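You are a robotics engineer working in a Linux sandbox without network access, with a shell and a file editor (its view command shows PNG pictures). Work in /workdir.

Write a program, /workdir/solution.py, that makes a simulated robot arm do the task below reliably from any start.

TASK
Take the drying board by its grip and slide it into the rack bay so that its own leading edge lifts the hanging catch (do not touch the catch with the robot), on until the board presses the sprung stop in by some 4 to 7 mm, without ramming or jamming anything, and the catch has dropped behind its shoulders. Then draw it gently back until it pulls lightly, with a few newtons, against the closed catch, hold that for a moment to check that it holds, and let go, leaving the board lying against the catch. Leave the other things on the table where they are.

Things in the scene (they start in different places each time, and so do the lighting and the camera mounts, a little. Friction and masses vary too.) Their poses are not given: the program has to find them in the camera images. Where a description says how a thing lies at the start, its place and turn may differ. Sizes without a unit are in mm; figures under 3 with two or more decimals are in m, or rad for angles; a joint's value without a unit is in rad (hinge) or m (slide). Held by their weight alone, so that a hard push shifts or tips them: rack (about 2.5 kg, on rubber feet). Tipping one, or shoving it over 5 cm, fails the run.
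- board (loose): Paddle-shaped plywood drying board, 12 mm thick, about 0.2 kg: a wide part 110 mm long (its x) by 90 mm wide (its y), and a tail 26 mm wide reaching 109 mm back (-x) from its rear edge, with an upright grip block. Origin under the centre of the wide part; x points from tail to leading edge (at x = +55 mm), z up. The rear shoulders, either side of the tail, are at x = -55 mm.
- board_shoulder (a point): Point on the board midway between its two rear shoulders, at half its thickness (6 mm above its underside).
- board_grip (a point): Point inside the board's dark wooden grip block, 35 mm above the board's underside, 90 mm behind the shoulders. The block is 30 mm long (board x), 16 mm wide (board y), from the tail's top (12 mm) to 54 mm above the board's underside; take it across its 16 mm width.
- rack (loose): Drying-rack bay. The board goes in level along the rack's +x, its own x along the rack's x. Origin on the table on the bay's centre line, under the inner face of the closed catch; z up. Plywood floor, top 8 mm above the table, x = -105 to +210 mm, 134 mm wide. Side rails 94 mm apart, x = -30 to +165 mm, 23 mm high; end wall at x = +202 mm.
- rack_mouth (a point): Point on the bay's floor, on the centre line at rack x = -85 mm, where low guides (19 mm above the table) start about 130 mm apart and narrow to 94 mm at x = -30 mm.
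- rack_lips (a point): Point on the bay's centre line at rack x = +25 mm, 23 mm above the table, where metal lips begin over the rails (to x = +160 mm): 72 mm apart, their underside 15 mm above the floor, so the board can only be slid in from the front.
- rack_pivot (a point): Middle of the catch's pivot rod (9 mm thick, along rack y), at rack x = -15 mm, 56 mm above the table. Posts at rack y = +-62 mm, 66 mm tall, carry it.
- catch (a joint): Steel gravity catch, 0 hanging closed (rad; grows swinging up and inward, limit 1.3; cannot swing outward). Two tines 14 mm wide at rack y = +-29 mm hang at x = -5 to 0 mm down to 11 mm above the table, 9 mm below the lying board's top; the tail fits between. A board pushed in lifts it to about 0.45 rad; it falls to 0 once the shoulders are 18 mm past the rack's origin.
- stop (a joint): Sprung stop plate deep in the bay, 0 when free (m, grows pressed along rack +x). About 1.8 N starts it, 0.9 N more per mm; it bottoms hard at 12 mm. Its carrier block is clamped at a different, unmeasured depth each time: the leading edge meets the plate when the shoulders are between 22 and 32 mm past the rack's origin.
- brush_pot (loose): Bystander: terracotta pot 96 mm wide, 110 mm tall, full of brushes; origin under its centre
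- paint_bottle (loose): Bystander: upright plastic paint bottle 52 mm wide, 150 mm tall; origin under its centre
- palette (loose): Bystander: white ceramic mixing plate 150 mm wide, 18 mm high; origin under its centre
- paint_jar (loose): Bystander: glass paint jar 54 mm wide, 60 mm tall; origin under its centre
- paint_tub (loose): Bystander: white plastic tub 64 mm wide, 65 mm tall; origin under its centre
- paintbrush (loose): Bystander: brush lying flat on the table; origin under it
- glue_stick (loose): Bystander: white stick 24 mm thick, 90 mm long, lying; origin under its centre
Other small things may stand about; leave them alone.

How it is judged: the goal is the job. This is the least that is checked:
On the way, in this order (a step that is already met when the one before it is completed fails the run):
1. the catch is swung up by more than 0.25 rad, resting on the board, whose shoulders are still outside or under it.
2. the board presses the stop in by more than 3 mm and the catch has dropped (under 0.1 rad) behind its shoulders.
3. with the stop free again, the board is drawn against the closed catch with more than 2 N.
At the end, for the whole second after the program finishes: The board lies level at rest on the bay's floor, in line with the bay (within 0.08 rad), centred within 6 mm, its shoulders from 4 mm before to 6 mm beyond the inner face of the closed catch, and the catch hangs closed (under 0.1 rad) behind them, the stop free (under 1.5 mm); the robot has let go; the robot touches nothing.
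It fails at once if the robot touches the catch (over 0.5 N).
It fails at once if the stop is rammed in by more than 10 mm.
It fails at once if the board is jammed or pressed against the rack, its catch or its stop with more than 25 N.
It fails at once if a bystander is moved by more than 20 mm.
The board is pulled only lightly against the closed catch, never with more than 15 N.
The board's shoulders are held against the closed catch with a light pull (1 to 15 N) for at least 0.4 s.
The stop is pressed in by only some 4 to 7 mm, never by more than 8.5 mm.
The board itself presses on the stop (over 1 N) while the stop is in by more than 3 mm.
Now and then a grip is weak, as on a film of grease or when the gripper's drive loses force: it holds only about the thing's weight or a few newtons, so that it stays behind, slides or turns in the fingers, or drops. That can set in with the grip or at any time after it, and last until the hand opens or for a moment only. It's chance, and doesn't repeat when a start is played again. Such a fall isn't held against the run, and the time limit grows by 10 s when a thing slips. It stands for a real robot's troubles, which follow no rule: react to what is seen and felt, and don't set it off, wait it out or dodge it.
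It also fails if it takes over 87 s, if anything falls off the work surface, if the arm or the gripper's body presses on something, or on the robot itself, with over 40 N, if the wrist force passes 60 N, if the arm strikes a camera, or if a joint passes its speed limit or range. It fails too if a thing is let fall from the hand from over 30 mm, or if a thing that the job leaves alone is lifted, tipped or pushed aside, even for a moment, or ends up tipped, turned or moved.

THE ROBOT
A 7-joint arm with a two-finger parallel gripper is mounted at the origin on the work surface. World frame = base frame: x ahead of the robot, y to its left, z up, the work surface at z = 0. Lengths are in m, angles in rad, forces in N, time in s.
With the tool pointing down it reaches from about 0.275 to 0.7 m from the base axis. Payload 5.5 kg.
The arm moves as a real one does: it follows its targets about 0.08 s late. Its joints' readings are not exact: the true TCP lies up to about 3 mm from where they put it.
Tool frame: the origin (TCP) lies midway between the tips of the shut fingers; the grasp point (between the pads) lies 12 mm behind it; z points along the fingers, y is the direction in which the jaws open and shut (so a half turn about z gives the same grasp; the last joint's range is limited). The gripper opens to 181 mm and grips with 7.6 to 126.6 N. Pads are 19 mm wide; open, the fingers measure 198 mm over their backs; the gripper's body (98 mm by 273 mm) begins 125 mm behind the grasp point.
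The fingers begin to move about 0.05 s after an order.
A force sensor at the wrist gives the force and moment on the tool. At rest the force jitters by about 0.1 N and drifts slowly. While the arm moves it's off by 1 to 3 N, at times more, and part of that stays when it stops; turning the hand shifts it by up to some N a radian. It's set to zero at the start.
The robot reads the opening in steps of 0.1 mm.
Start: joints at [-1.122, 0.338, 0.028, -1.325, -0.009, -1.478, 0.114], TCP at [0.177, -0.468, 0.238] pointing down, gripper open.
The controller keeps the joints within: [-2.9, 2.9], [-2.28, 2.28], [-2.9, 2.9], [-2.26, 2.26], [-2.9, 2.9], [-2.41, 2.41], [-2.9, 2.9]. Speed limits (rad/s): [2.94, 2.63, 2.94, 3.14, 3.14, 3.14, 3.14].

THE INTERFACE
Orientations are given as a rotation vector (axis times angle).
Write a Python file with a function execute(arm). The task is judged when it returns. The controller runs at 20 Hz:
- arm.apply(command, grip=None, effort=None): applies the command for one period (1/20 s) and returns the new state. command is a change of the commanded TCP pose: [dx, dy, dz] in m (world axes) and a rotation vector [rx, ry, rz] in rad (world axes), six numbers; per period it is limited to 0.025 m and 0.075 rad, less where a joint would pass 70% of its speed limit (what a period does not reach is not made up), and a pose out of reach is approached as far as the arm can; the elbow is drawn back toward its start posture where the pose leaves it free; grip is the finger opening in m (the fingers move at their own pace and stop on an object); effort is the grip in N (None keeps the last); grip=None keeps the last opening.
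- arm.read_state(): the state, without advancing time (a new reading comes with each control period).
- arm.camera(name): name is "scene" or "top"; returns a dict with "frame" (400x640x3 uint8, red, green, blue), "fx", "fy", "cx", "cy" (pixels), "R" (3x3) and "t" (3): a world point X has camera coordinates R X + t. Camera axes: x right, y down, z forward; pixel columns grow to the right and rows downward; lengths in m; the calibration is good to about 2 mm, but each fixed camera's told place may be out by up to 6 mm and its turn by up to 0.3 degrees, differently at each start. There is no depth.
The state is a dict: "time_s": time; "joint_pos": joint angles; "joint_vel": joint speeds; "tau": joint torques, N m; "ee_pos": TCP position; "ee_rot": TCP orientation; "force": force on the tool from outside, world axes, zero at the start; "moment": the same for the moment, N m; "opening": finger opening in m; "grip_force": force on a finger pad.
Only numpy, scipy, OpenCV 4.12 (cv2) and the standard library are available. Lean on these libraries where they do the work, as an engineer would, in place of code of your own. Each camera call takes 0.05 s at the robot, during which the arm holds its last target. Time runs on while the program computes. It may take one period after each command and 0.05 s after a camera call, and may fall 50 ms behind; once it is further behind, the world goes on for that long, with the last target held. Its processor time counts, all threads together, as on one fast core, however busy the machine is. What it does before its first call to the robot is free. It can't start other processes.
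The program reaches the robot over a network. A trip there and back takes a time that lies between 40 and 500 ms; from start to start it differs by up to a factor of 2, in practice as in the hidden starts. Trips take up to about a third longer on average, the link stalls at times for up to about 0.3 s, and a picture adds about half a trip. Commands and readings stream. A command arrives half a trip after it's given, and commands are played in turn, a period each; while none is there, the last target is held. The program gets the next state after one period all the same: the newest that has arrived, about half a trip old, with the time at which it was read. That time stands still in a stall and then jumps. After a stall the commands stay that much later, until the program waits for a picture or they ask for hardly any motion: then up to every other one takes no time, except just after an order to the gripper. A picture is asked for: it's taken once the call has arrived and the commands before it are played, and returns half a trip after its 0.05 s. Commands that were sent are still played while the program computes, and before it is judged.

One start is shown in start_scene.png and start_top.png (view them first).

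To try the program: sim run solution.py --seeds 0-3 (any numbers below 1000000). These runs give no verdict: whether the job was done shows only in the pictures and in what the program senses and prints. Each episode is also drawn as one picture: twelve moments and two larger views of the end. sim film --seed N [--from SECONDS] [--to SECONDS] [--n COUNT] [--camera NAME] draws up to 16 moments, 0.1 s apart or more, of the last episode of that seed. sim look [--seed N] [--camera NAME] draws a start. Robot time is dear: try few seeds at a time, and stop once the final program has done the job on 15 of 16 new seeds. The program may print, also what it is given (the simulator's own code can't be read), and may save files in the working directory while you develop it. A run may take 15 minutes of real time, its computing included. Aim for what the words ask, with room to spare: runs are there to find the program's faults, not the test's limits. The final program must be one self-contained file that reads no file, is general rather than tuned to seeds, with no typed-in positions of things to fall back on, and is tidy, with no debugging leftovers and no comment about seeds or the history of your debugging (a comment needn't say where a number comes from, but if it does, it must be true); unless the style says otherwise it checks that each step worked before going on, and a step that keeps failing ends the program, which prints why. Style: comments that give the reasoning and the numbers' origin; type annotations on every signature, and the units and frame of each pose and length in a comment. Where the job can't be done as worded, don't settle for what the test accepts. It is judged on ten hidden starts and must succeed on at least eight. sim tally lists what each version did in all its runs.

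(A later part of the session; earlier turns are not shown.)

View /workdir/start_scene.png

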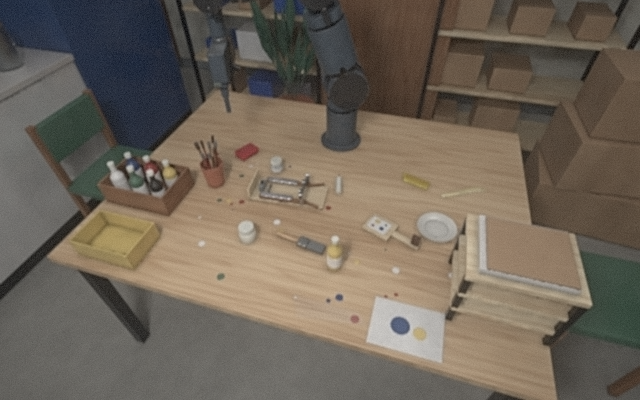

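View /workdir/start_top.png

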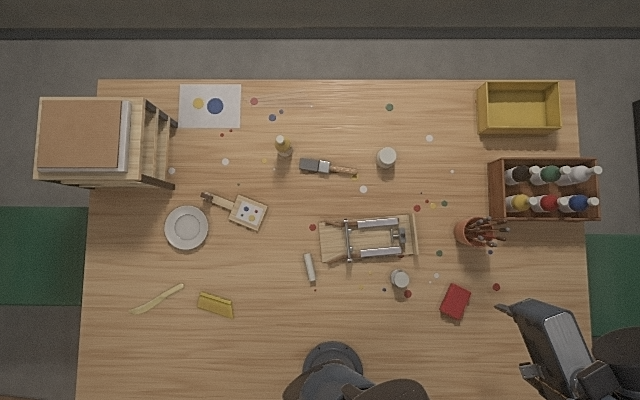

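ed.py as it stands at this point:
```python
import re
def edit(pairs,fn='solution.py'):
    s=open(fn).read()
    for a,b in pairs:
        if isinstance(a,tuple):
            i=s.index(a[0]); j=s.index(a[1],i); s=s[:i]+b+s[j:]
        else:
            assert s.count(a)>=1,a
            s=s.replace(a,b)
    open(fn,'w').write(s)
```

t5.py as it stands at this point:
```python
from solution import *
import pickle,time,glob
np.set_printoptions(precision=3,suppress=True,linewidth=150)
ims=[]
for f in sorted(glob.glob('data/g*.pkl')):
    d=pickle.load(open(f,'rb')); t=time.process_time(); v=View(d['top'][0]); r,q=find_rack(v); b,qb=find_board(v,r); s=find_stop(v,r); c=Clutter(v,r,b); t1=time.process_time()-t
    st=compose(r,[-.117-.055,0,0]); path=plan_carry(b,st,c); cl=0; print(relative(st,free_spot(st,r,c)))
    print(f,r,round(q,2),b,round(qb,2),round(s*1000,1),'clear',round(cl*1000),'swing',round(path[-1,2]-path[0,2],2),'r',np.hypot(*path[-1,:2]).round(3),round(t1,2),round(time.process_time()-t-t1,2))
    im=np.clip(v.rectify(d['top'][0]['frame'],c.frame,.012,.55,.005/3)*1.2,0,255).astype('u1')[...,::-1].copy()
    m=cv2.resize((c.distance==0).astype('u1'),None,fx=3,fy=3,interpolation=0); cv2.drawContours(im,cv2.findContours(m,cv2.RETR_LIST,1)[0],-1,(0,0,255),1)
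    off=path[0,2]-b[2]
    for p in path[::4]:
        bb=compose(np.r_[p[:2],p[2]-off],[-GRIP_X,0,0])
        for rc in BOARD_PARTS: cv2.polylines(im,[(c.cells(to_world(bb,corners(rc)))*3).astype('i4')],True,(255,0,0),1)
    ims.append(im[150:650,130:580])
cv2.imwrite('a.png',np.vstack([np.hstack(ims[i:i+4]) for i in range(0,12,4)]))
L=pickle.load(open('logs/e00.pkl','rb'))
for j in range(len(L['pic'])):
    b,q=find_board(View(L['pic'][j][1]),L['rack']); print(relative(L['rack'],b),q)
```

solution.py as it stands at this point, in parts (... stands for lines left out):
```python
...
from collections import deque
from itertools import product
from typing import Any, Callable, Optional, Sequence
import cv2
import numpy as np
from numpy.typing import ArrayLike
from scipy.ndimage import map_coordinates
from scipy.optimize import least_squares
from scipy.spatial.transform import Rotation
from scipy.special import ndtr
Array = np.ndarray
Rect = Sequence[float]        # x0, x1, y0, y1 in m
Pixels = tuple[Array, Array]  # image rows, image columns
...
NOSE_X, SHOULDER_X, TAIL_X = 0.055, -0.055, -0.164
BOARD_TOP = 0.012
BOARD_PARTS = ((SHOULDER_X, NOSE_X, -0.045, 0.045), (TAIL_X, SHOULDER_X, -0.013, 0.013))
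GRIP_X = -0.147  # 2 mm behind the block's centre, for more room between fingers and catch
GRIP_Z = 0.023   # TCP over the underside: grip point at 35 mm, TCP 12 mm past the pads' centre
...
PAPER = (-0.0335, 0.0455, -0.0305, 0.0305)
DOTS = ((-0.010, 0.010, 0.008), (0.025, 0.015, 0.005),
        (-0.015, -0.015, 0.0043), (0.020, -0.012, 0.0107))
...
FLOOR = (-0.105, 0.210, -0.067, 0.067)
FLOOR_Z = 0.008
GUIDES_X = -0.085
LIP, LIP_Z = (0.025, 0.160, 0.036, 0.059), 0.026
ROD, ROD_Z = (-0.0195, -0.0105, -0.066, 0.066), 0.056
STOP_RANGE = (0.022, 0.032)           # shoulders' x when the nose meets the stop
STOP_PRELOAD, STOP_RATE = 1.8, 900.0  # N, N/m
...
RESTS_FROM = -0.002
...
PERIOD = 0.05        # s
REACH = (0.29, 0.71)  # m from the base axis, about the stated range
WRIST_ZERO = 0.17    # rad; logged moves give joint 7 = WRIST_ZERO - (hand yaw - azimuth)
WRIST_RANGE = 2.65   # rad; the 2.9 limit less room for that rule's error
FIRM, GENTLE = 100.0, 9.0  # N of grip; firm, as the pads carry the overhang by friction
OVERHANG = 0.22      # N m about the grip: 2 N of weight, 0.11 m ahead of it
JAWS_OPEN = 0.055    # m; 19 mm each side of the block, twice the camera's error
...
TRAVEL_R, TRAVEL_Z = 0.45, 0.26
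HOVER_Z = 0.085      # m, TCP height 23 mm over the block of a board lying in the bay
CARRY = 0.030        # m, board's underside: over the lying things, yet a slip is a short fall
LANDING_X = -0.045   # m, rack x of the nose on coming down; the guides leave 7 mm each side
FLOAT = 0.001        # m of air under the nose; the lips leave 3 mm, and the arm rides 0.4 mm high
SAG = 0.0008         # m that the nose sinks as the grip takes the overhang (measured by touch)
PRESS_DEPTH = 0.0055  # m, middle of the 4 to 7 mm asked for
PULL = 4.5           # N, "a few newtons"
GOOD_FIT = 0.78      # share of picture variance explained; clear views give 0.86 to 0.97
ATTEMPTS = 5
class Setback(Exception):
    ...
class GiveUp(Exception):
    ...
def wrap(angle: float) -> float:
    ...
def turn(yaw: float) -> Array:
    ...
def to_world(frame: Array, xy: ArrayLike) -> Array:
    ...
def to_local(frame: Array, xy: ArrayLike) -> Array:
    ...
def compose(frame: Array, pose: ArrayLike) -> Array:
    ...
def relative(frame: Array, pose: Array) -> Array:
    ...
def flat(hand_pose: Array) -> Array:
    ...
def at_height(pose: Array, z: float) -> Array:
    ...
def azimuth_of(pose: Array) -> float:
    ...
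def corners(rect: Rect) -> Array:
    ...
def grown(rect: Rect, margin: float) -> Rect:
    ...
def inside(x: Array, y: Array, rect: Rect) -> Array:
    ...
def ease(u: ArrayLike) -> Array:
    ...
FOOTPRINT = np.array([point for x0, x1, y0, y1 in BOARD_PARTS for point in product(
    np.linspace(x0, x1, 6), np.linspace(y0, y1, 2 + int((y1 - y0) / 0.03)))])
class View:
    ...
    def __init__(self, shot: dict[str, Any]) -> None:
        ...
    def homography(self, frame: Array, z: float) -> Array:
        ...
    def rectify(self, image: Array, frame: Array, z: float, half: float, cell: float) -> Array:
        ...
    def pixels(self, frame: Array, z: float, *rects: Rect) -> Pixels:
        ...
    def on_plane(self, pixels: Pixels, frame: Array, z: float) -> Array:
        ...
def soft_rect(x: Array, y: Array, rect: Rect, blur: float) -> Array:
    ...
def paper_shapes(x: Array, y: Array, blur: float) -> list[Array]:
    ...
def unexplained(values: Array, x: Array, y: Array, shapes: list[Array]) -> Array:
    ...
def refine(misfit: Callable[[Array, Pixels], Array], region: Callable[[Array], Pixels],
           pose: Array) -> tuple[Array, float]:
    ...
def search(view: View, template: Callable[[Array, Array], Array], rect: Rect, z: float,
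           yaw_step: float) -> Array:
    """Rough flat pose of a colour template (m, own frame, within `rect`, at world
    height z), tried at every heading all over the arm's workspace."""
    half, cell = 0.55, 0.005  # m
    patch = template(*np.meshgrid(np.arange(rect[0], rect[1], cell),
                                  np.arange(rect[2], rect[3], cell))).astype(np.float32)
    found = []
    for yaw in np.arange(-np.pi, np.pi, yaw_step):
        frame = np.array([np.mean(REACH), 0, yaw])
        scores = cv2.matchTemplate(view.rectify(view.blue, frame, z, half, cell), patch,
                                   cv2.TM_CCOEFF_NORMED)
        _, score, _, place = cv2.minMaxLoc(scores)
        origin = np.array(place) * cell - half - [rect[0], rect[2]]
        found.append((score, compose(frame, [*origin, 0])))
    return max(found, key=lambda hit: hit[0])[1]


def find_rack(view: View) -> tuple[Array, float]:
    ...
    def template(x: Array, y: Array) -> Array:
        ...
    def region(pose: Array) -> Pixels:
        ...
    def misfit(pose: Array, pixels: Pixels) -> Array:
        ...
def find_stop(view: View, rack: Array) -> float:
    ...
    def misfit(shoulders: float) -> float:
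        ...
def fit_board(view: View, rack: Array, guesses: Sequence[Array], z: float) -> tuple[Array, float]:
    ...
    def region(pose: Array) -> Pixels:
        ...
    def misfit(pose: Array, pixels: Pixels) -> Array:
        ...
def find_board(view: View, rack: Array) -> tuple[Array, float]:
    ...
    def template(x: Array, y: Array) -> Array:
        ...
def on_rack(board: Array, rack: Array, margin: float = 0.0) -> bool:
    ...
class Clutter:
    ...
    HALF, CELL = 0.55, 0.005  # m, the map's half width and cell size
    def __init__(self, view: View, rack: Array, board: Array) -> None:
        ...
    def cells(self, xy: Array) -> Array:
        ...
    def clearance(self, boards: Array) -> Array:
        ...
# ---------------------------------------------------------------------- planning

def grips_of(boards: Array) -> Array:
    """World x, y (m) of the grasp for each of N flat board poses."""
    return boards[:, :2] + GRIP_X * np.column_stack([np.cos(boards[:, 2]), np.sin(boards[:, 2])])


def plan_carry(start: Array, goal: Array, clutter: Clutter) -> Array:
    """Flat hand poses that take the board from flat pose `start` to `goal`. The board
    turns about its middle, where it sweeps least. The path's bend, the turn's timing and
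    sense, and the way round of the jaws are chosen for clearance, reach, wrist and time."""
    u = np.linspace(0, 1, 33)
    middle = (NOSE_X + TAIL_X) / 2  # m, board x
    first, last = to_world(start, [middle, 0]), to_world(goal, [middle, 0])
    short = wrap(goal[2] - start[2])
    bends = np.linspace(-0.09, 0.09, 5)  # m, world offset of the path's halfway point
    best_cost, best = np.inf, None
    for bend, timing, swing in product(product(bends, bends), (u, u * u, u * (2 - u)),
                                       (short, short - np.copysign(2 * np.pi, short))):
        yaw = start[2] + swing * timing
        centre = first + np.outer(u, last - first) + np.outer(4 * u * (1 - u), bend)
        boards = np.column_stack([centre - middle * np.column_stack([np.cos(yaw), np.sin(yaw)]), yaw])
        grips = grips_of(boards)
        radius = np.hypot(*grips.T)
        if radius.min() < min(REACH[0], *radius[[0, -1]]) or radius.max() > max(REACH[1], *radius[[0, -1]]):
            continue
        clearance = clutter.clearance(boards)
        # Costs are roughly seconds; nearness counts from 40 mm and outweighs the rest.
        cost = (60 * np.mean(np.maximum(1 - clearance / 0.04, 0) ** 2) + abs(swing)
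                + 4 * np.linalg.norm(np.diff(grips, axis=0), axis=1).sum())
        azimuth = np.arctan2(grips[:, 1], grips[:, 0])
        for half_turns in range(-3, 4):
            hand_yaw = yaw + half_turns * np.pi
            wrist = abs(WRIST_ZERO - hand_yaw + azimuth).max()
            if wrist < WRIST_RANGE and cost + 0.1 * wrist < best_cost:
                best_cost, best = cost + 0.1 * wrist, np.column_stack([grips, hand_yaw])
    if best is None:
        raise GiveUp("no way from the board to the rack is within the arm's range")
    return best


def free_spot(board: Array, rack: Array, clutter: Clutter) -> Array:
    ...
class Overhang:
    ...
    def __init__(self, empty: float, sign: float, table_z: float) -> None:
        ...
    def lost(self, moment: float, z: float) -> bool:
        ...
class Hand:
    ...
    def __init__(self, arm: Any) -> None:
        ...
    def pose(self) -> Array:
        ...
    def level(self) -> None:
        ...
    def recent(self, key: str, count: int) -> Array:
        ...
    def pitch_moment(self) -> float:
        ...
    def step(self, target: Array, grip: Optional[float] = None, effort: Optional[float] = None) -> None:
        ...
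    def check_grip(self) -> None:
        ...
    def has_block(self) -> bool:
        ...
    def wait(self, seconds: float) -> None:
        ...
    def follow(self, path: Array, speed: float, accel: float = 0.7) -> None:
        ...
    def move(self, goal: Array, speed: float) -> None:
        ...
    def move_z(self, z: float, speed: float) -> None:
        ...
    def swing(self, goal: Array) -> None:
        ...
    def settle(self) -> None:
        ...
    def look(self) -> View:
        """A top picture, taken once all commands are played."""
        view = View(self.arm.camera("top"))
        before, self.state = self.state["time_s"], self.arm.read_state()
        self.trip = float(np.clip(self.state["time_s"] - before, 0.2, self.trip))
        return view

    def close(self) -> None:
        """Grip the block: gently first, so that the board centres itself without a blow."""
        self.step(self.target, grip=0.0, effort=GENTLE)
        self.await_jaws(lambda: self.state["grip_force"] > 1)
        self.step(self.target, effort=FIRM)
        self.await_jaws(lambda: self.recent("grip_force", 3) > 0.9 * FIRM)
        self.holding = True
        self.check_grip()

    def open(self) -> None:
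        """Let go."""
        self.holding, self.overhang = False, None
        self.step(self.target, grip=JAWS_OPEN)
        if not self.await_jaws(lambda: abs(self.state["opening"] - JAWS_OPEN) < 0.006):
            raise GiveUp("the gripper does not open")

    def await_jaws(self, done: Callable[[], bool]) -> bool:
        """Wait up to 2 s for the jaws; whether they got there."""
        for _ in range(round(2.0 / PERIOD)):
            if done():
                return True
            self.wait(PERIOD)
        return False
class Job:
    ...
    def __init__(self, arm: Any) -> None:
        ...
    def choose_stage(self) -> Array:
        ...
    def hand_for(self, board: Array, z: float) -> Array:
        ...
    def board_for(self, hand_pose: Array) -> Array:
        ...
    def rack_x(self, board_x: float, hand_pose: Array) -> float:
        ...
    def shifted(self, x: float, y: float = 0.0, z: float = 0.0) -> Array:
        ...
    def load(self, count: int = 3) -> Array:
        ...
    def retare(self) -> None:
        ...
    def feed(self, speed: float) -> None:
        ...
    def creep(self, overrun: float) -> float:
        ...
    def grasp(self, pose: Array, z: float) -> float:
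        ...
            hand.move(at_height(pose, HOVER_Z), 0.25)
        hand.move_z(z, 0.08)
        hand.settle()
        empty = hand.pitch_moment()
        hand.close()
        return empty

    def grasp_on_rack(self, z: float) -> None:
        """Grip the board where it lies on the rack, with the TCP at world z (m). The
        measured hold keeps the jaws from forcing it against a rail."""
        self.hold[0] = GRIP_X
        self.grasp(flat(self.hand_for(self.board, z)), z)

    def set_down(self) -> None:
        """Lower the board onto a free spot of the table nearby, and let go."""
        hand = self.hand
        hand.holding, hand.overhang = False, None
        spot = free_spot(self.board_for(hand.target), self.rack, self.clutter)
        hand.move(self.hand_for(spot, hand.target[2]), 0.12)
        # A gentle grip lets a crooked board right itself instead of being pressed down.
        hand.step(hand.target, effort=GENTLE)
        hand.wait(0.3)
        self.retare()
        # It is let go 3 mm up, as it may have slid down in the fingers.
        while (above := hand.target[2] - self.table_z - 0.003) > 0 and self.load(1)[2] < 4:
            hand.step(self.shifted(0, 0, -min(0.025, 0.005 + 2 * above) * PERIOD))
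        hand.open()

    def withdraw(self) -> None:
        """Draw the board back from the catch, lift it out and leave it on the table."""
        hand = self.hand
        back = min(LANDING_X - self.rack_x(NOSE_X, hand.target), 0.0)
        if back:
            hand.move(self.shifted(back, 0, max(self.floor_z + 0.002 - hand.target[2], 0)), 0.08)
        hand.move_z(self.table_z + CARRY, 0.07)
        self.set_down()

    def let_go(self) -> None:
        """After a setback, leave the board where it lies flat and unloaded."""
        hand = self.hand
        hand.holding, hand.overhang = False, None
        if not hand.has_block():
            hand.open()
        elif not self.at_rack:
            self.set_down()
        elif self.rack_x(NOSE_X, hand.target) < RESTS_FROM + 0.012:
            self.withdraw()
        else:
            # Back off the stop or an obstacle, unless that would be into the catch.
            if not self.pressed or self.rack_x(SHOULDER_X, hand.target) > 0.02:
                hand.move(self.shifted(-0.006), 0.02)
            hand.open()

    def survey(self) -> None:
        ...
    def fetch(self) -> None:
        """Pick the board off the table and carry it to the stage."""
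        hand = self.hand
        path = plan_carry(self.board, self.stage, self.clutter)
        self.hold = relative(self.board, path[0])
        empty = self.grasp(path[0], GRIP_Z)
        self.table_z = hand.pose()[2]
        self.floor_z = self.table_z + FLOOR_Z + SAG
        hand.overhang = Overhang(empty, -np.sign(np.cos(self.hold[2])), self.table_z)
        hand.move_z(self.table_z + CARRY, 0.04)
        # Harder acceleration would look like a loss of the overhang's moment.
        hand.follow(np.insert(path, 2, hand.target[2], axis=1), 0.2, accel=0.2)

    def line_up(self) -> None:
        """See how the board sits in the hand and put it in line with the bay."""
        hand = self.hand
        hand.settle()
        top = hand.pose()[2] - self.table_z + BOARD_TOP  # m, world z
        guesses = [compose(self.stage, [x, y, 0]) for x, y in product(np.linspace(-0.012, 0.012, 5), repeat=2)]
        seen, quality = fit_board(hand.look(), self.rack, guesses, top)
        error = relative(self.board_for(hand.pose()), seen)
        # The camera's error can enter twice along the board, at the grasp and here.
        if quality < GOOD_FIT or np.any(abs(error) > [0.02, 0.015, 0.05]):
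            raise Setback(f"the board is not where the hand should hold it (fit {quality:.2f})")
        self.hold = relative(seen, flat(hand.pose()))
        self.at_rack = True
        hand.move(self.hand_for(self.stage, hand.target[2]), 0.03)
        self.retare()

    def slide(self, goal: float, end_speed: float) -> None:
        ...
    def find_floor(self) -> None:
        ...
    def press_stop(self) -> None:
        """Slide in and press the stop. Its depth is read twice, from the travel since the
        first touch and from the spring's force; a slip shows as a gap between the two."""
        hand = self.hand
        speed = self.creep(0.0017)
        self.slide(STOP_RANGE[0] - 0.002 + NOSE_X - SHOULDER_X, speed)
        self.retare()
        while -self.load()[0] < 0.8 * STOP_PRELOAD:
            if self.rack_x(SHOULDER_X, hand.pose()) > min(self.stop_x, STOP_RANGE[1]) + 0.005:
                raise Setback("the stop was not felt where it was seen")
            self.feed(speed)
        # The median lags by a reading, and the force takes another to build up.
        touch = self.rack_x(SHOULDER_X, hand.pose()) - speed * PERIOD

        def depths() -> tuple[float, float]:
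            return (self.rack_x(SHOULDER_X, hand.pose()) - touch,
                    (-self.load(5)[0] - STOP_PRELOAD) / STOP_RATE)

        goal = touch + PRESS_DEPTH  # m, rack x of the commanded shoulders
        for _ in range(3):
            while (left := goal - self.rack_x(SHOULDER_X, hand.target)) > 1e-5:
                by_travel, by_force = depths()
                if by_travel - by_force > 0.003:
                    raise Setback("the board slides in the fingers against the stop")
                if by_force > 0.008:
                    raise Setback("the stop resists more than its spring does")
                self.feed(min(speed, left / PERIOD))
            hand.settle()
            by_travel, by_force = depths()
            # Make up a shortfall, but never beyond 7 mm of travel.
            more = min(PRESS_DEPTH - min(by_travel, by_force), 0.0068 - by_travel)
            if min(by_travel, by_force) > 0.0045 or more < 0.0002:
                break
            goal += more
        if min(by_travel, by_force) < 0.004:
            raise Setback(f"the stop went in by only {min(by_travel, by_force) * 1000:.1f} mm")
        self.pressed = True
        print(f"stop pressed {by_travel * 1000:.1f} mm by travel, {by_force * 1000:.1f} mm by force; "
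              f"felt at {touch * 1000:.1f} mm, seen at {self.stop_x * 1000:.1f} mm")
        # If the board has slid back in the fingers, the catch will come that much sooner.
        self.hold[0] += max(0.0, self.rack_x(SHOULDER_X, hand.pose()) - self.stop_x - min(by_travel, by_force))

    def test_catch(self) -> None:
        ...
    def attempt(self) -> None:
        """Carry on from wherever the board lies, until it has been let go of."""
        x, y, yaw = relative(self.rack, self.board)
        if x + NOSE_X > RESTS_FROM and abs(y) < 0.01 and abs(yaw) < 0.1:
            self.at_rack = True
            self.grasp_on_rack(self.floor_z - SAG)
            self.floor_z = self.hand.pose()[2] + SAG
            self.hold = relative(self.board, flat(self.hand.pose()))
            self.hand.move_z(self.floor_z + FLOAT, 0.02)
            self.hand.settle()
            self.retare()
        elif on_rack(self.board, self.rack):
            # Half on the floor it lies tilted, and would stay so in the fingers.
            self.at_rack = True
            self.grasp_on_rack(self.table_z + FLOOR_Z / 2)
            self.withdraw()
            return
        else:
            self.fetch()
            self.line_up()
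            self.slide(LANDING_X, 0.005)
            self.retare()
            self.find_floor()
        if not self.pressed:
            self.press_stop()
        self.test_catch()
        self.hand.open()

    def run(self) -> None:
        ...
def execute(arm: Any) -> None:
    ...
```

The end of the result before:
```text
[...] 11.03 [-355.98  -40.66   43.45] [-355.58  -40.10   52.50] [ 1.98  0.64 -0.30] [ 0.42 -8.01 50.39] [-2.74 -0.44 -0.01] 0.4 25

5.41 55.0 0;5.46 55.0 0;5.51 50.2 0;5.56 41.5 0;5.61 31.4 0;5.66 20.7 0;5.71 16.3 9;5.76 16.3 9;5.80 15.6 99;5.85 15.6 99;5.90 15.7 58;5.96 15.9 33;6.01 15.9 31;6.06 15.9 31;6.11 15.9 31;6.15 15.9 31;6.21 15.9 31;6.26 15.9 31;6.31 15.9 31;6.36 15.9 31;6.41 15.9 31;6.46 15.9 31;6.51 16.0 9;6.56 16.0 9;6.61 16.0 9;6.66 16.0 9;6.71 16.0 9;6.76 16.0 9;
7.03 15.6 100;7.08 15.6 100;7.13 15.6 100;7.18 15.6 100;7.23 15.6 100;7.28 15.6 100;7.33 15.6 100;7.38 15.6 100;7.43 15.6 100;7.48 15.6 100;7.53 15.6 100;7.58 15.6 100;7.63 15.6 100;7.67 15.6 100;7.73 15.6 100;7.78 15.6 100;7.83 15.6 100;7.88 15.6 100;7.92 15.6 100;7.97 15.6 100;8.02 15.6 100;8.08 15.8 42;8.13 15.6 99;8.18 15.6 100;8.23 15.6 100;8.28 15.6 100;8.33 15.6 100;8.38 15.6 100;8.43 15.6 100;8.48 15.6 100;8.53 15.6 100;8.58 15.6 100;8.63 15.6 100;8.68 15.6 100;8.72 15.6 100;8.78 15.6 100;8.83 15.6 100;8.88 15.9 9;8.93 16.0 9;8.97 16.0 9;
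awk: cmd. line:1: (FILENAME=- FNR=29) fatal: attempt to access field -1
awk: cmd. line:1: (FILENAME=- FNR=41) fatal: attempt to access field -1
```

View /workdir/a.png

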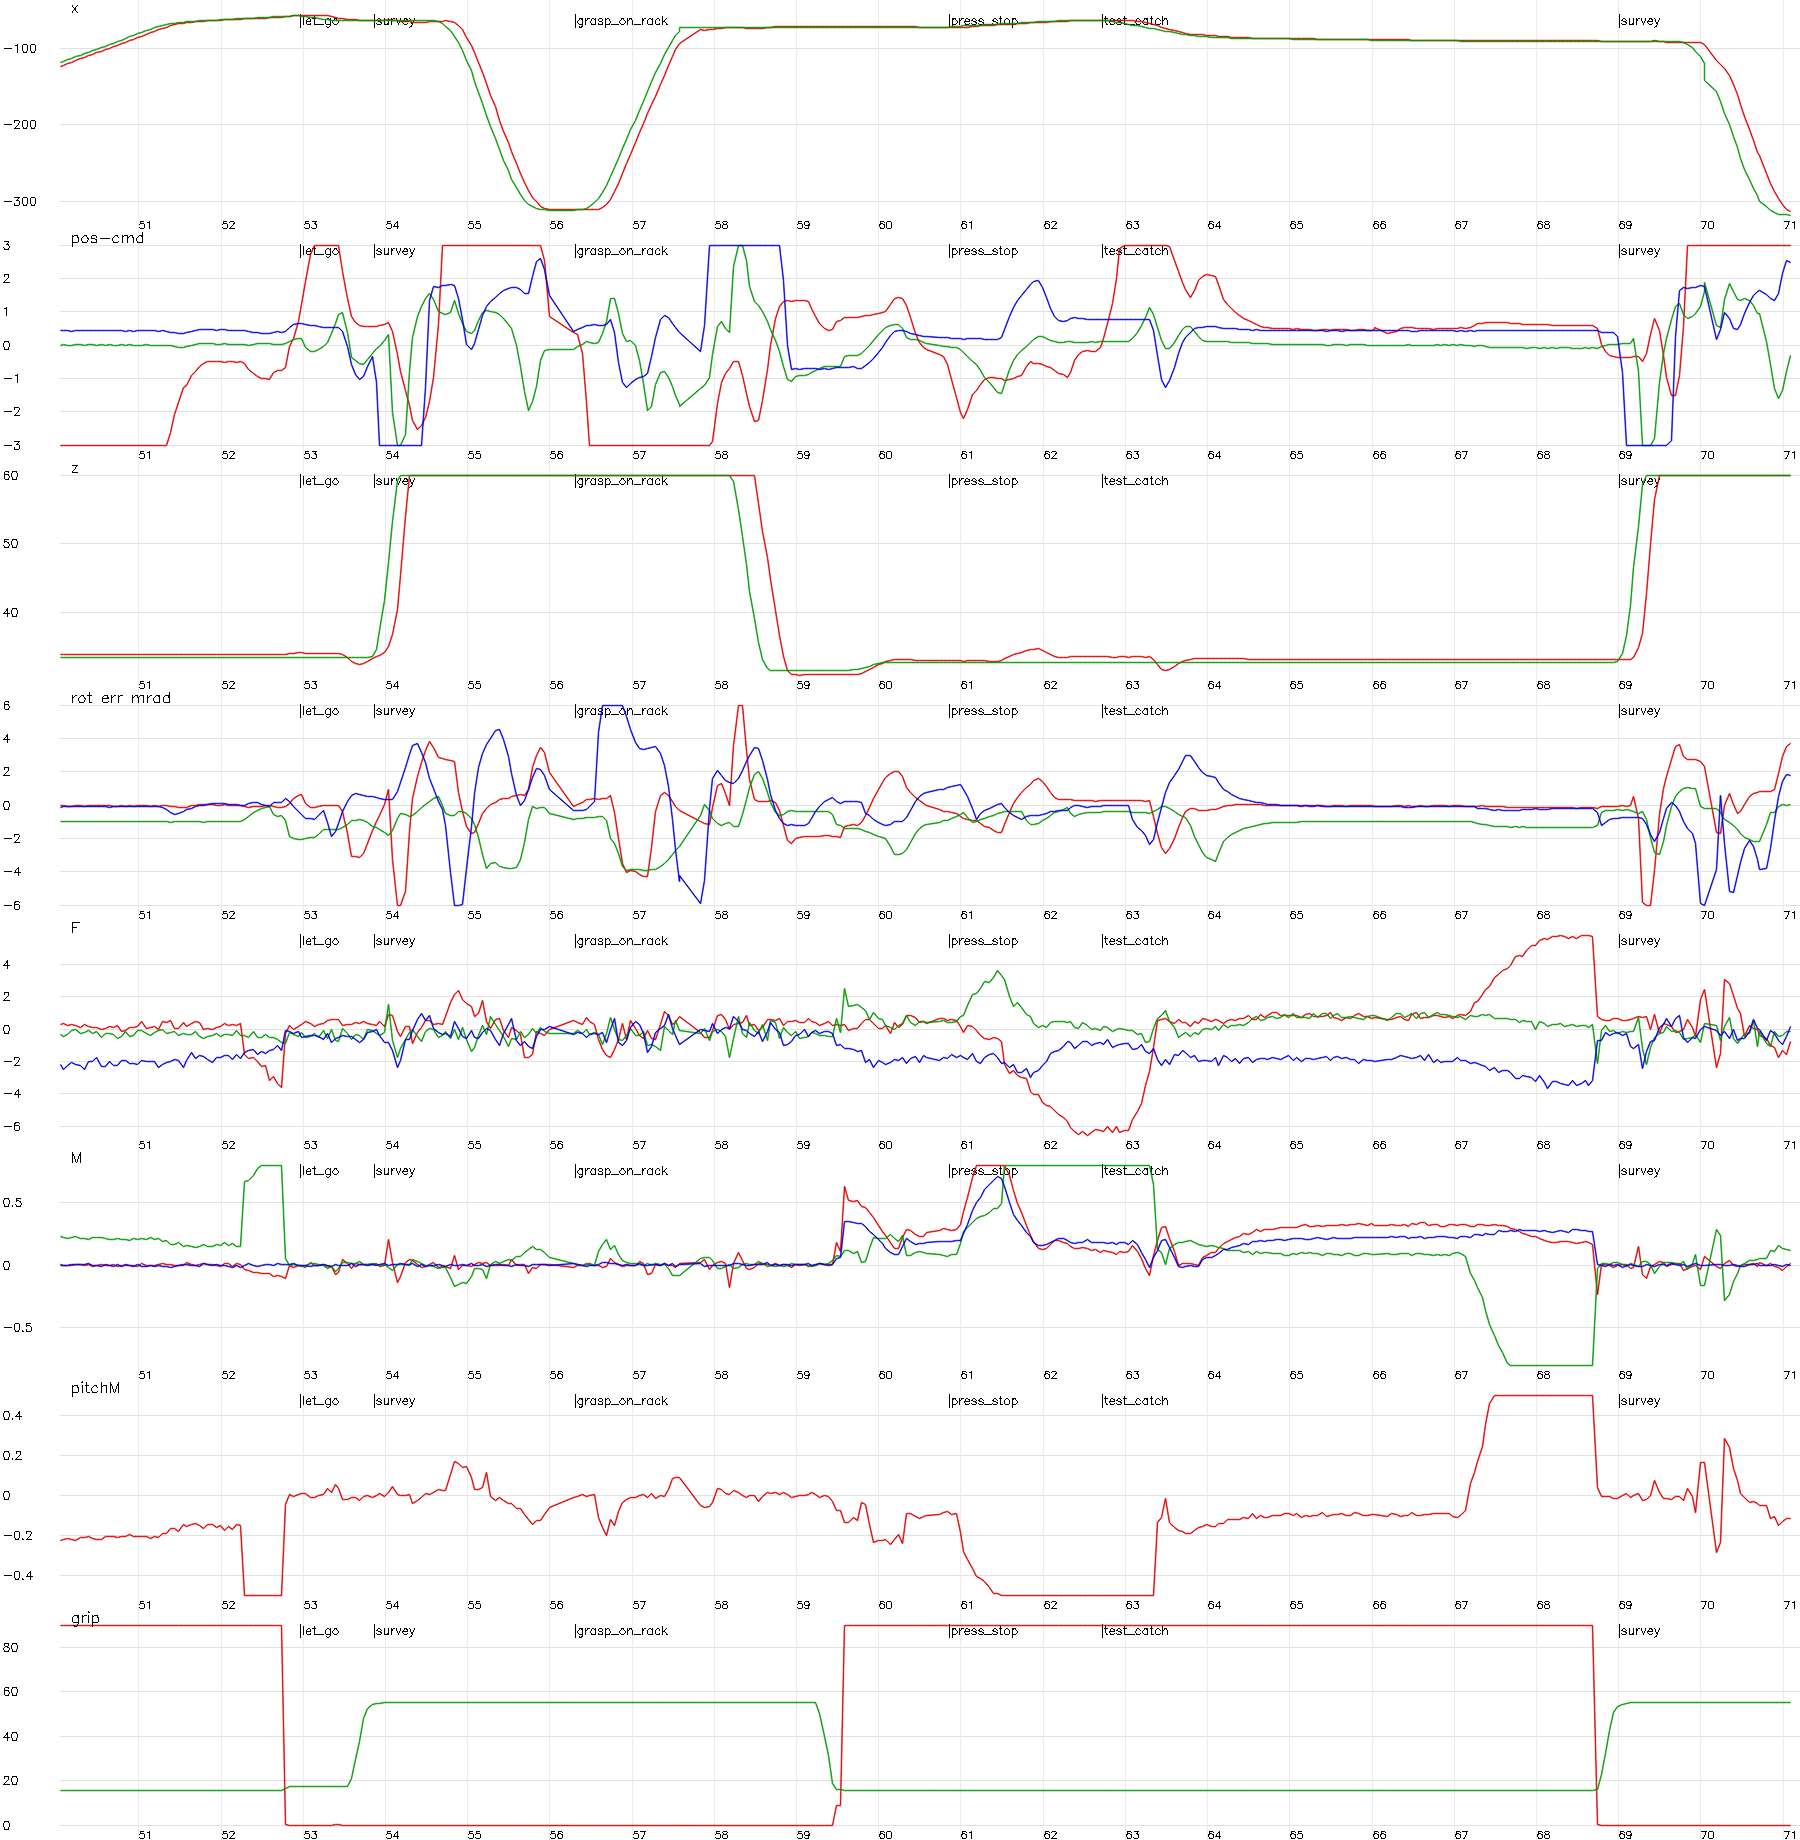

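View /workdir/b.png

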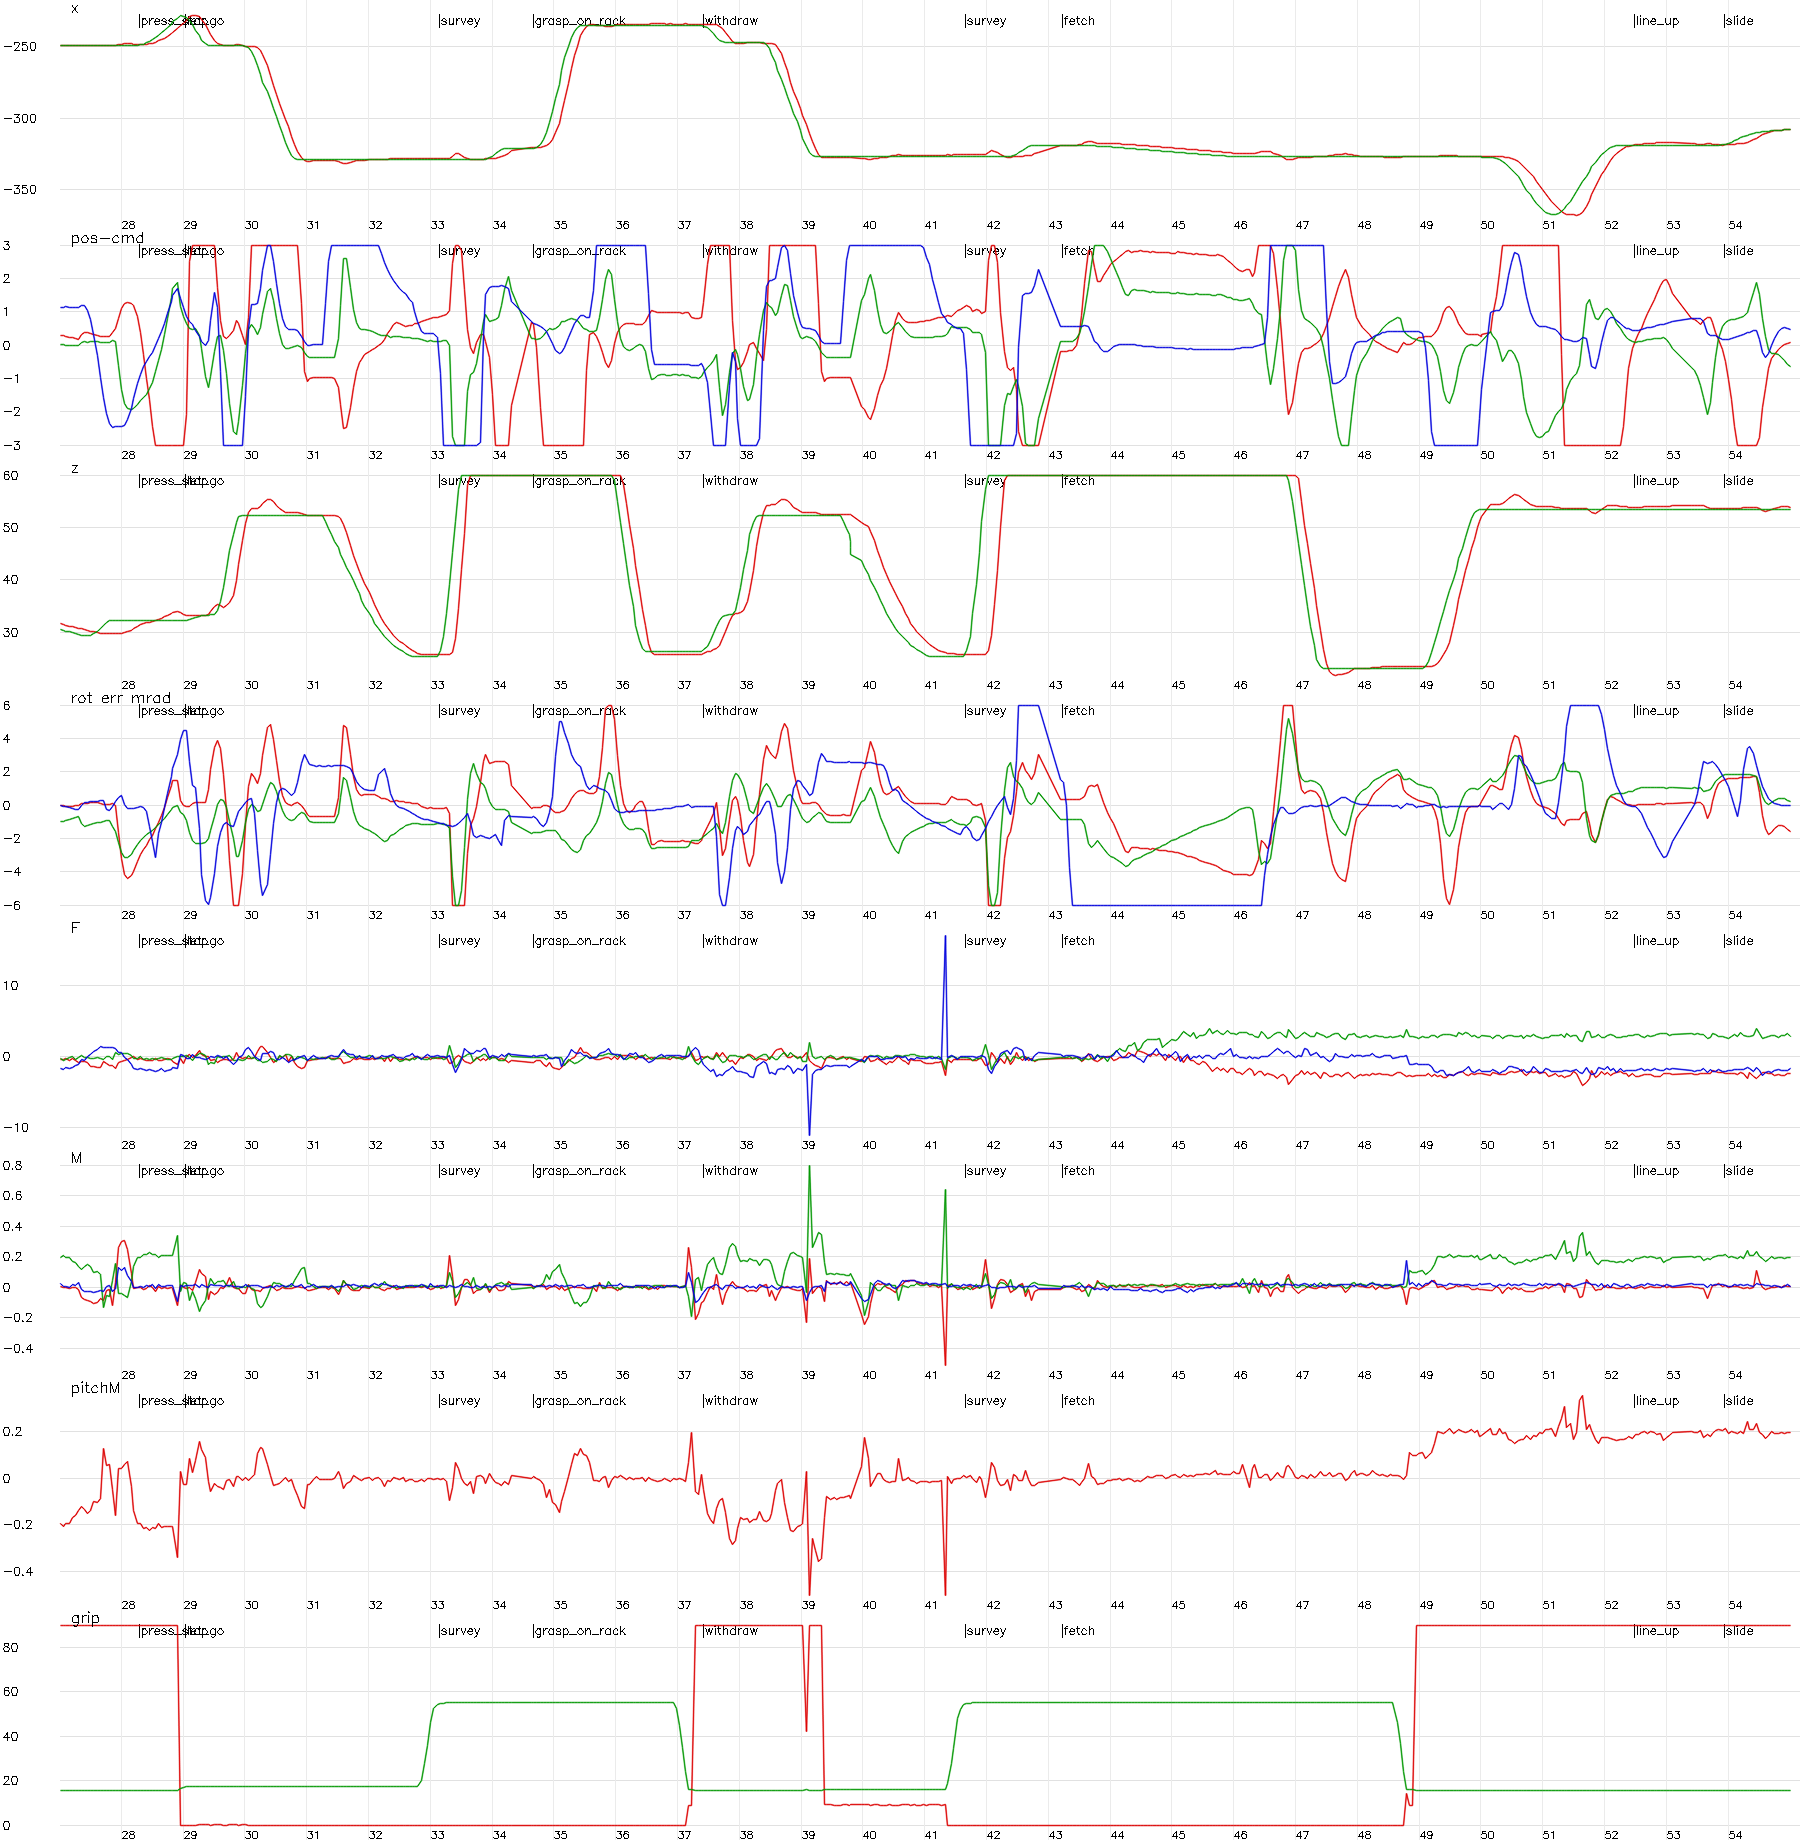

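```bash
cd /workdir; cat > e4.py <<'E'
from ed import edit
edit([
(("        # A gentle grip lets","    def withdraw"),'''        # A gentle grip lets a crooked board right itself instead of being pressed down.
        hand.step(hand.target, effort=GENTLE)
        hand.wait(hand.trip + 0.15)
        self.retare()
        # It is let go 6 mm up, as it may have slid down in the fingers. Jaws that have
        # lost it stay up: they may have shut right over the block.
        while (above := hand.target[2] - self.table_z - 0.006) > 0 and hand.has_block() and self.load(1)[2] < 4:
            hand.step(self.shifted(0, 0, -min(0.025, 0.008 + 2 * above) * PERIOD))
        hand.open()

'''),
('''        hand.holding, hand.overhang = False, None
        if not hand.has_block():''','''        hand.holding, hand.overhang = False, None
        hand.wait(hand.trip + 0.1)  # for the commands under way, and the readings after them
        if not hand.has_block():'''),
(("    def close(self)","    def open(self)"),'''    def close(self) -> None:
        """Grip the block: gently first, so that the board centres itself without a blow.
        A grip that does not keep its force is opened and taken again."""
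        for _ in range(3):
            self.step(self.target, grip=0.0, effort=GENTLE)
            self.await_jaws(lambda: self.state["grip_force"] > 1 or self.state["opening"] < 0.005)
            self.step(self.target, effort=FIRM)
            self.wait(self.trip + 0.25)
            if not self.has_block():
                raise Setback("the jaws missed the block")
            if min(state["grip_force"] for state in list(self.readings)[-2:]) > 0.9 * FIRM:
                self.holding = True
                return
            print(f"weak grip at {self.state['time_s']:.1f} s: gripping again")
            self.open()
        raise Setback("the gripper does not keep its force")

'''),
("def plan_carry(start: Array, goal: Array, clutter: Clutter) -> Array:","def plan_carry(start: Array, goal: Array, clutter: Clutter, yaw_now: float) -> Array:"),
('''chosen for clearance, reach, wrist and time."""''','''chosen for clearance, reach, wrist and time.
    `yaw_now` is the hand's present yaw (rad)."""'''),
("counts from 40 mm","counts from 30 mm"),("clearance / 0.04","clearance / 0.03"),
(("            wrist = abs(","    if best is None"),'''            total = cost + 0.3 * abs(hand_yaw[0] - yaw_now)
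            if abs(WRIST_ZERO - hand_yaw + azimuth).max() < WRIST_RANGE and total < best_cost:
                best_cost, best = total, np.column_stack([grips, hand_yaw])
'''),
("plan_carry(self.board, self.stage, self.clutter)","plan_carry(self.board, self.stage, self.clutter, hand.target[3])"),
('''        _, score, _, place = cv2.minMaxLoc(scores)
        origin = np.array(place) * cell - half - [rect[0], rect[2]]
        found.append((score, compose(frame, [*origin, 0])))
''','''        y, x = np.indices(scores.shape) * cell - half  # m, the template's corner in `frame`
        x, y = x - rect[0], y - rect[2]
        _, score, _, (column, row) = cv2.minMaxLoc(scores, np.uint8(np.hypot(x, y) < 0.5))
        found.append((score, compose(frame, [x[row, column], y[row, column], 0])))
'''),
("tried at every heading all over the arm's workspace.","tried at every heading within 0.5 m of the workspace's middle."),
(("    def grasp_on_rack","    def set_down"),'''    def grasp_on_rack(self, board: Array, z: float) -> None:
        """Grip the board at a flat pose on the rack, with the TCP at world z (m). The
        hold measured earlier keeps the jaws from forcing it against a rail."""
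        self.at_rack = True
        self.hold[0] = GRIP_X
        self.grasp(flat(self.hand_for(board, z)), z)

    def regrasp_in_bay(self, x: float) -> None:
        """Take the board lying in the bay with its origin at rack x (m), and float it."""
        hand = self.hand
        board = compose(self.rack, [x, 0, 0])  # the rails align it better than the camera can
        self.grasp_on_rack(board, self.floor_z - SAG)
        self.floor_z = hand.pose()[2] + SAG
        self.hold[0] = relative(board, flat(hand.pose()))[0]
        # Once past the catch, stand clear of both catch and stop to zero the force.
        shoulders = x + SHOULDER_X
        shift = np.clip(shoulders, 0.005, 0.015) - shoulders if shoulders > -0.004 else 0.0
        hand.move(self.shifted(shift, 0, self.floor_z + FLOAT - hand.target[2]), 0.012)
        hand.settle()
        self.retare()

'''),
(("            self.at_rack = True\n            self.grasp_on_rack(self.floor_z","        elif on_rack"),"            self.regrasp_in_bay(x)\n"),
("""            self.at_rack = True
            self.grasp_on_rack(self.table_z""","""            self.grasp_on_rack(self.board, self.table_z"""),
("STOP_RANGE[0] - 0.002 + NOSE_X","STOP_RANGE[0] - 0.003 + NOSE_X"),
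])
E
python3 e4.py; sed -i 's/plan_carry(b,st,c)/plan_carry(b,st,c,-1.2)/' t5.py; python3 t5.py | grep -v '^\[0\. '
for p in drop:11 rod:12 droop:13 stop:14; do c=${p%:*}; (cat solution.py wrap.py inj.py; echo "CASE='$c'") > dev_$c.py; sim run dev_$c.py --seeds ${p#*:}; done
```

```text
data/g00.pkl [ 0.592 -0.139 -1.372] 0.88 [ 0.582  0.197 -1.648] 0.97 26.3 clear 0 swing 0.28 r 0.557 1.27 0.09
data/g01.pkl [ 0.641 -0.067 -1.54 ] 0.88 [0.361 0.281 2.818] 0.97 30.5 clear 0 swing 1.93 r 0.679 1.21 0.1
data/g02.pkl [ 0.481 -0.123 -1.532] 0.89 [0.612 0.149 0.066] 0.98 29.3 clear 0 swing -1.6 r 0.508 1.2 0.13
data/g03.pkl [ 0.499 -0.187 -1.396] 0.87 [ 0.516  0.146 -2.839] 0.97 25.8 clear 0 swing 1.44 r 0.461 1.19 0.14
data/g04.pkl [ 0.627 -0.071 -1.669] 0.91 [0.506 0.16  2.966] 0.97 22.0 clear 0 swing 1.65 r 0.703 1.26 0.1
data/g05.pkl [ 0.617 -0.204 -1.759] 0.88 [0.467 0.166 2.515] 0.97 32.5 clear 0 swing 2.01 r 0.686 1.25 0.15
data/g06.pkl [ 0.476 -0.028 -1.623] 0.91 [ 0.541  0.19  -0.048] 0.98 28.3 clear 0 swing -1.58 r 0.572 1.34 0.17
data/g07.pkl [ 0.584 -0.19  -1.388] 0.89 [ 0.584  0.084 -1.828] 0.97 29.5 clear 0 swing 0.44 r 0.54 1.29 0.12
data/g08.pkl [ 0.478 -0.077 -1.45 ] 0.87 [ 0.606  0.234 -0.127] 0.97 24.5 clear 0 swing -1.32 r 0.501 1.19 0.14
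data/g09.pkl [ 0.63  -0.151 -1.451] 0.89 [0.647 0.199 1.367] 0.98 22.5 clear 0 swing 3.46 r 0.615 1.35 0.13
data/g10.pkl [ 0.613 -0.106 -1.779] 0.86 [0.432 0.21  1.772] 0.97 30.8 clear 0 swing 2.73 r 0.71 1.21 0.1
data/g11.pkl [ 0.584 -0.147 -1.727] 0.9 [ 0.433  0.16  -1.575] 0.96 25.8 clear 0 swing -0.15 r 0.656 1.18 0.15
[-0.356 -0.268 -1.925] 0.9717348020907556
[ 0.144  0.142 -2.213] 0.0
[ 0.143  0.142 -2.232] 0.0
[-0.12   0.01   0.007] 0.934510213566828
[-0.12  -0.     0.011] 0.9088318337595584
[ 0.068 -0.     0.01 ] 0.9520225275637595
[ 0.09  -0.     0.018] 0.9512695923746636
[ 0.055 -0.001  0.011] 0.9615928970260209
[ 0.055 -0.001  0.001] 0.9549221788766519
seed 11: ran (54.16 s, 0.54 s of it while the program computed)
  peaks (forces smoothed over 0.04 s; joint_speed as a share of its limit): {'wrist_N': 6.83, 'joint_speed': 0.38}
  printed:
    inject drop 9.4167
    setback at 9.7 s: the gripper has lost its force
    stop pressed 5.9 mm by travel, 5.4 mm by force; felt at 27.8 mm, seen at 30.8 mm
    catch held 4.8 N with the shoulders at -0.5 mm
    done: shoulders seen 0.4 mm from the catch, 2.4 mm off centre, turned 0.000 rad
    logs/r61351061.pkl trip 0.20 floor-table 8.6 hold [-0.1397  0.0098  3.1208]
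    __init__@0.0 fetch@0.4 let_go@9.8 survey@10.7 fetch@14.4 line_up@22.8 slide@24.5 find_floor@29.0 press_stop@32.7 test_catch@43.3 survey@50.5
seed 11 drawn, picture: /workdir/pics/film_25_11.png
1 run
seed 12: ran (53.67 s, 0.6 s of it while the program computed)
  peaks (forces smoothed over 0.04 s; joint_speed as a share of its limit): {'wrist_N': 6.68, 'joint_speed': 0.35}
  printed:
    weak grip at 6.4 s: gripping again
    inject rod 28.225
    setback at 28.4 s: the gripper has lost its force
    stop pressed 5.2 mm by travel, 5.4 mm by force; felt at 27.7 mm, seen at 29.5 mm
    catch held 5.3 N with the shoulders at -1.5 mm
    done: shoulders seen -1.8 mm from the catch, -0.2 mm off centre, turned -0.001 rad
    logs/r61051642.pkl trip 0.20 floor-table 8.0 hold [-1.4660e-01  2.0000e-04 -3.1321e+00]
    __init__@0.0 fetch@0.4 line_up@13.2 slide@15.4 find_floor@20.0 press_stop@23.7 let_go@28.4 survey@29.8 regrasp_in_bay@32.1 press_stop@36.3 test_catch@42.0 survey@50.0
seed 12 drawn, picture: /workdir/pics/film_26_12.png
1 run
seed 13: ran (59.65 s, 0.39 s of it while the program computed)
  peaks (forces smoothed over 0.04 s; joint_speed as a share of its limit): {'wrist_N': 7.13, 'joint_speed': 0.29}
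  printed:
    weak grip at 6.4 s: gripping again
    inject droop 16.225
    setback at 18.8 s: the board hangs nose down
    stop pressed 6.0 mm by travel, 5.7 mm by force; felt at 27.9 mm, seen at 28.0 mm
    catch held 5.7 N with the shoulders at -0.6 mm
    done: shoulders seen 1.0 mm from the catch, 0.5 mm off centre, turned -0.005 rad
    logs/r50230048.pkl trip 0.20 floor-table 8.7 hold [-1.4560e-01 -2.9000e-03 -3.1282e+00]
    __init__@0.0 fetch@0.3 line_up@11.4 slide@13.1 find_floor@17.7 let_go@18.9 survey@23.3 fetch@24.9 line_up@29.1 slide@30.5 find_floor@35.0 press_stop@38.7 test_catch@48.7 survey@55.9
seed 13 drawn, picture: /workdir/pics/film_27_13.png
1 run
seed 14: ran (52.61 s, 0.52 s of it while the program computed)
  peaks (forces smoothed over 0.04 s; joint_speed as a share of its limit): {'wrist_N': 6.86, 'joint_speed': 0.34}
  printed:
    inject stop 30.5417
    setback at 30.9 s: the board slides in the fingers against the stop
    stop pressed 5.8 mm by travel, 6.1 mm by force; felt at 21.2 mm, seen at 25.0 mm
    catch held 3.4 N with the shoulders at -0.7 mm
    done: shoulders seen -0.2 mm from the catch, 1.7 mm off centre, turned 0.007 rad
    logs/r62621326.pkl trip 0.20 floor-table 7.8 hold [-0.1466  0.0037 -3.129 ]
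    __init__@0.0 fetch@0.4 line_up@12.6 slide@14.1 find_floor@18.8 press_stop@22.7 let_go@30.9 survey@32.0 regrasp_in_bay@34.5 press_stop@38.9 test_catch@41.1 survey@48.9
seed 14 drawn, picture: /workdir/pics/film_28_14.png
1 run
```

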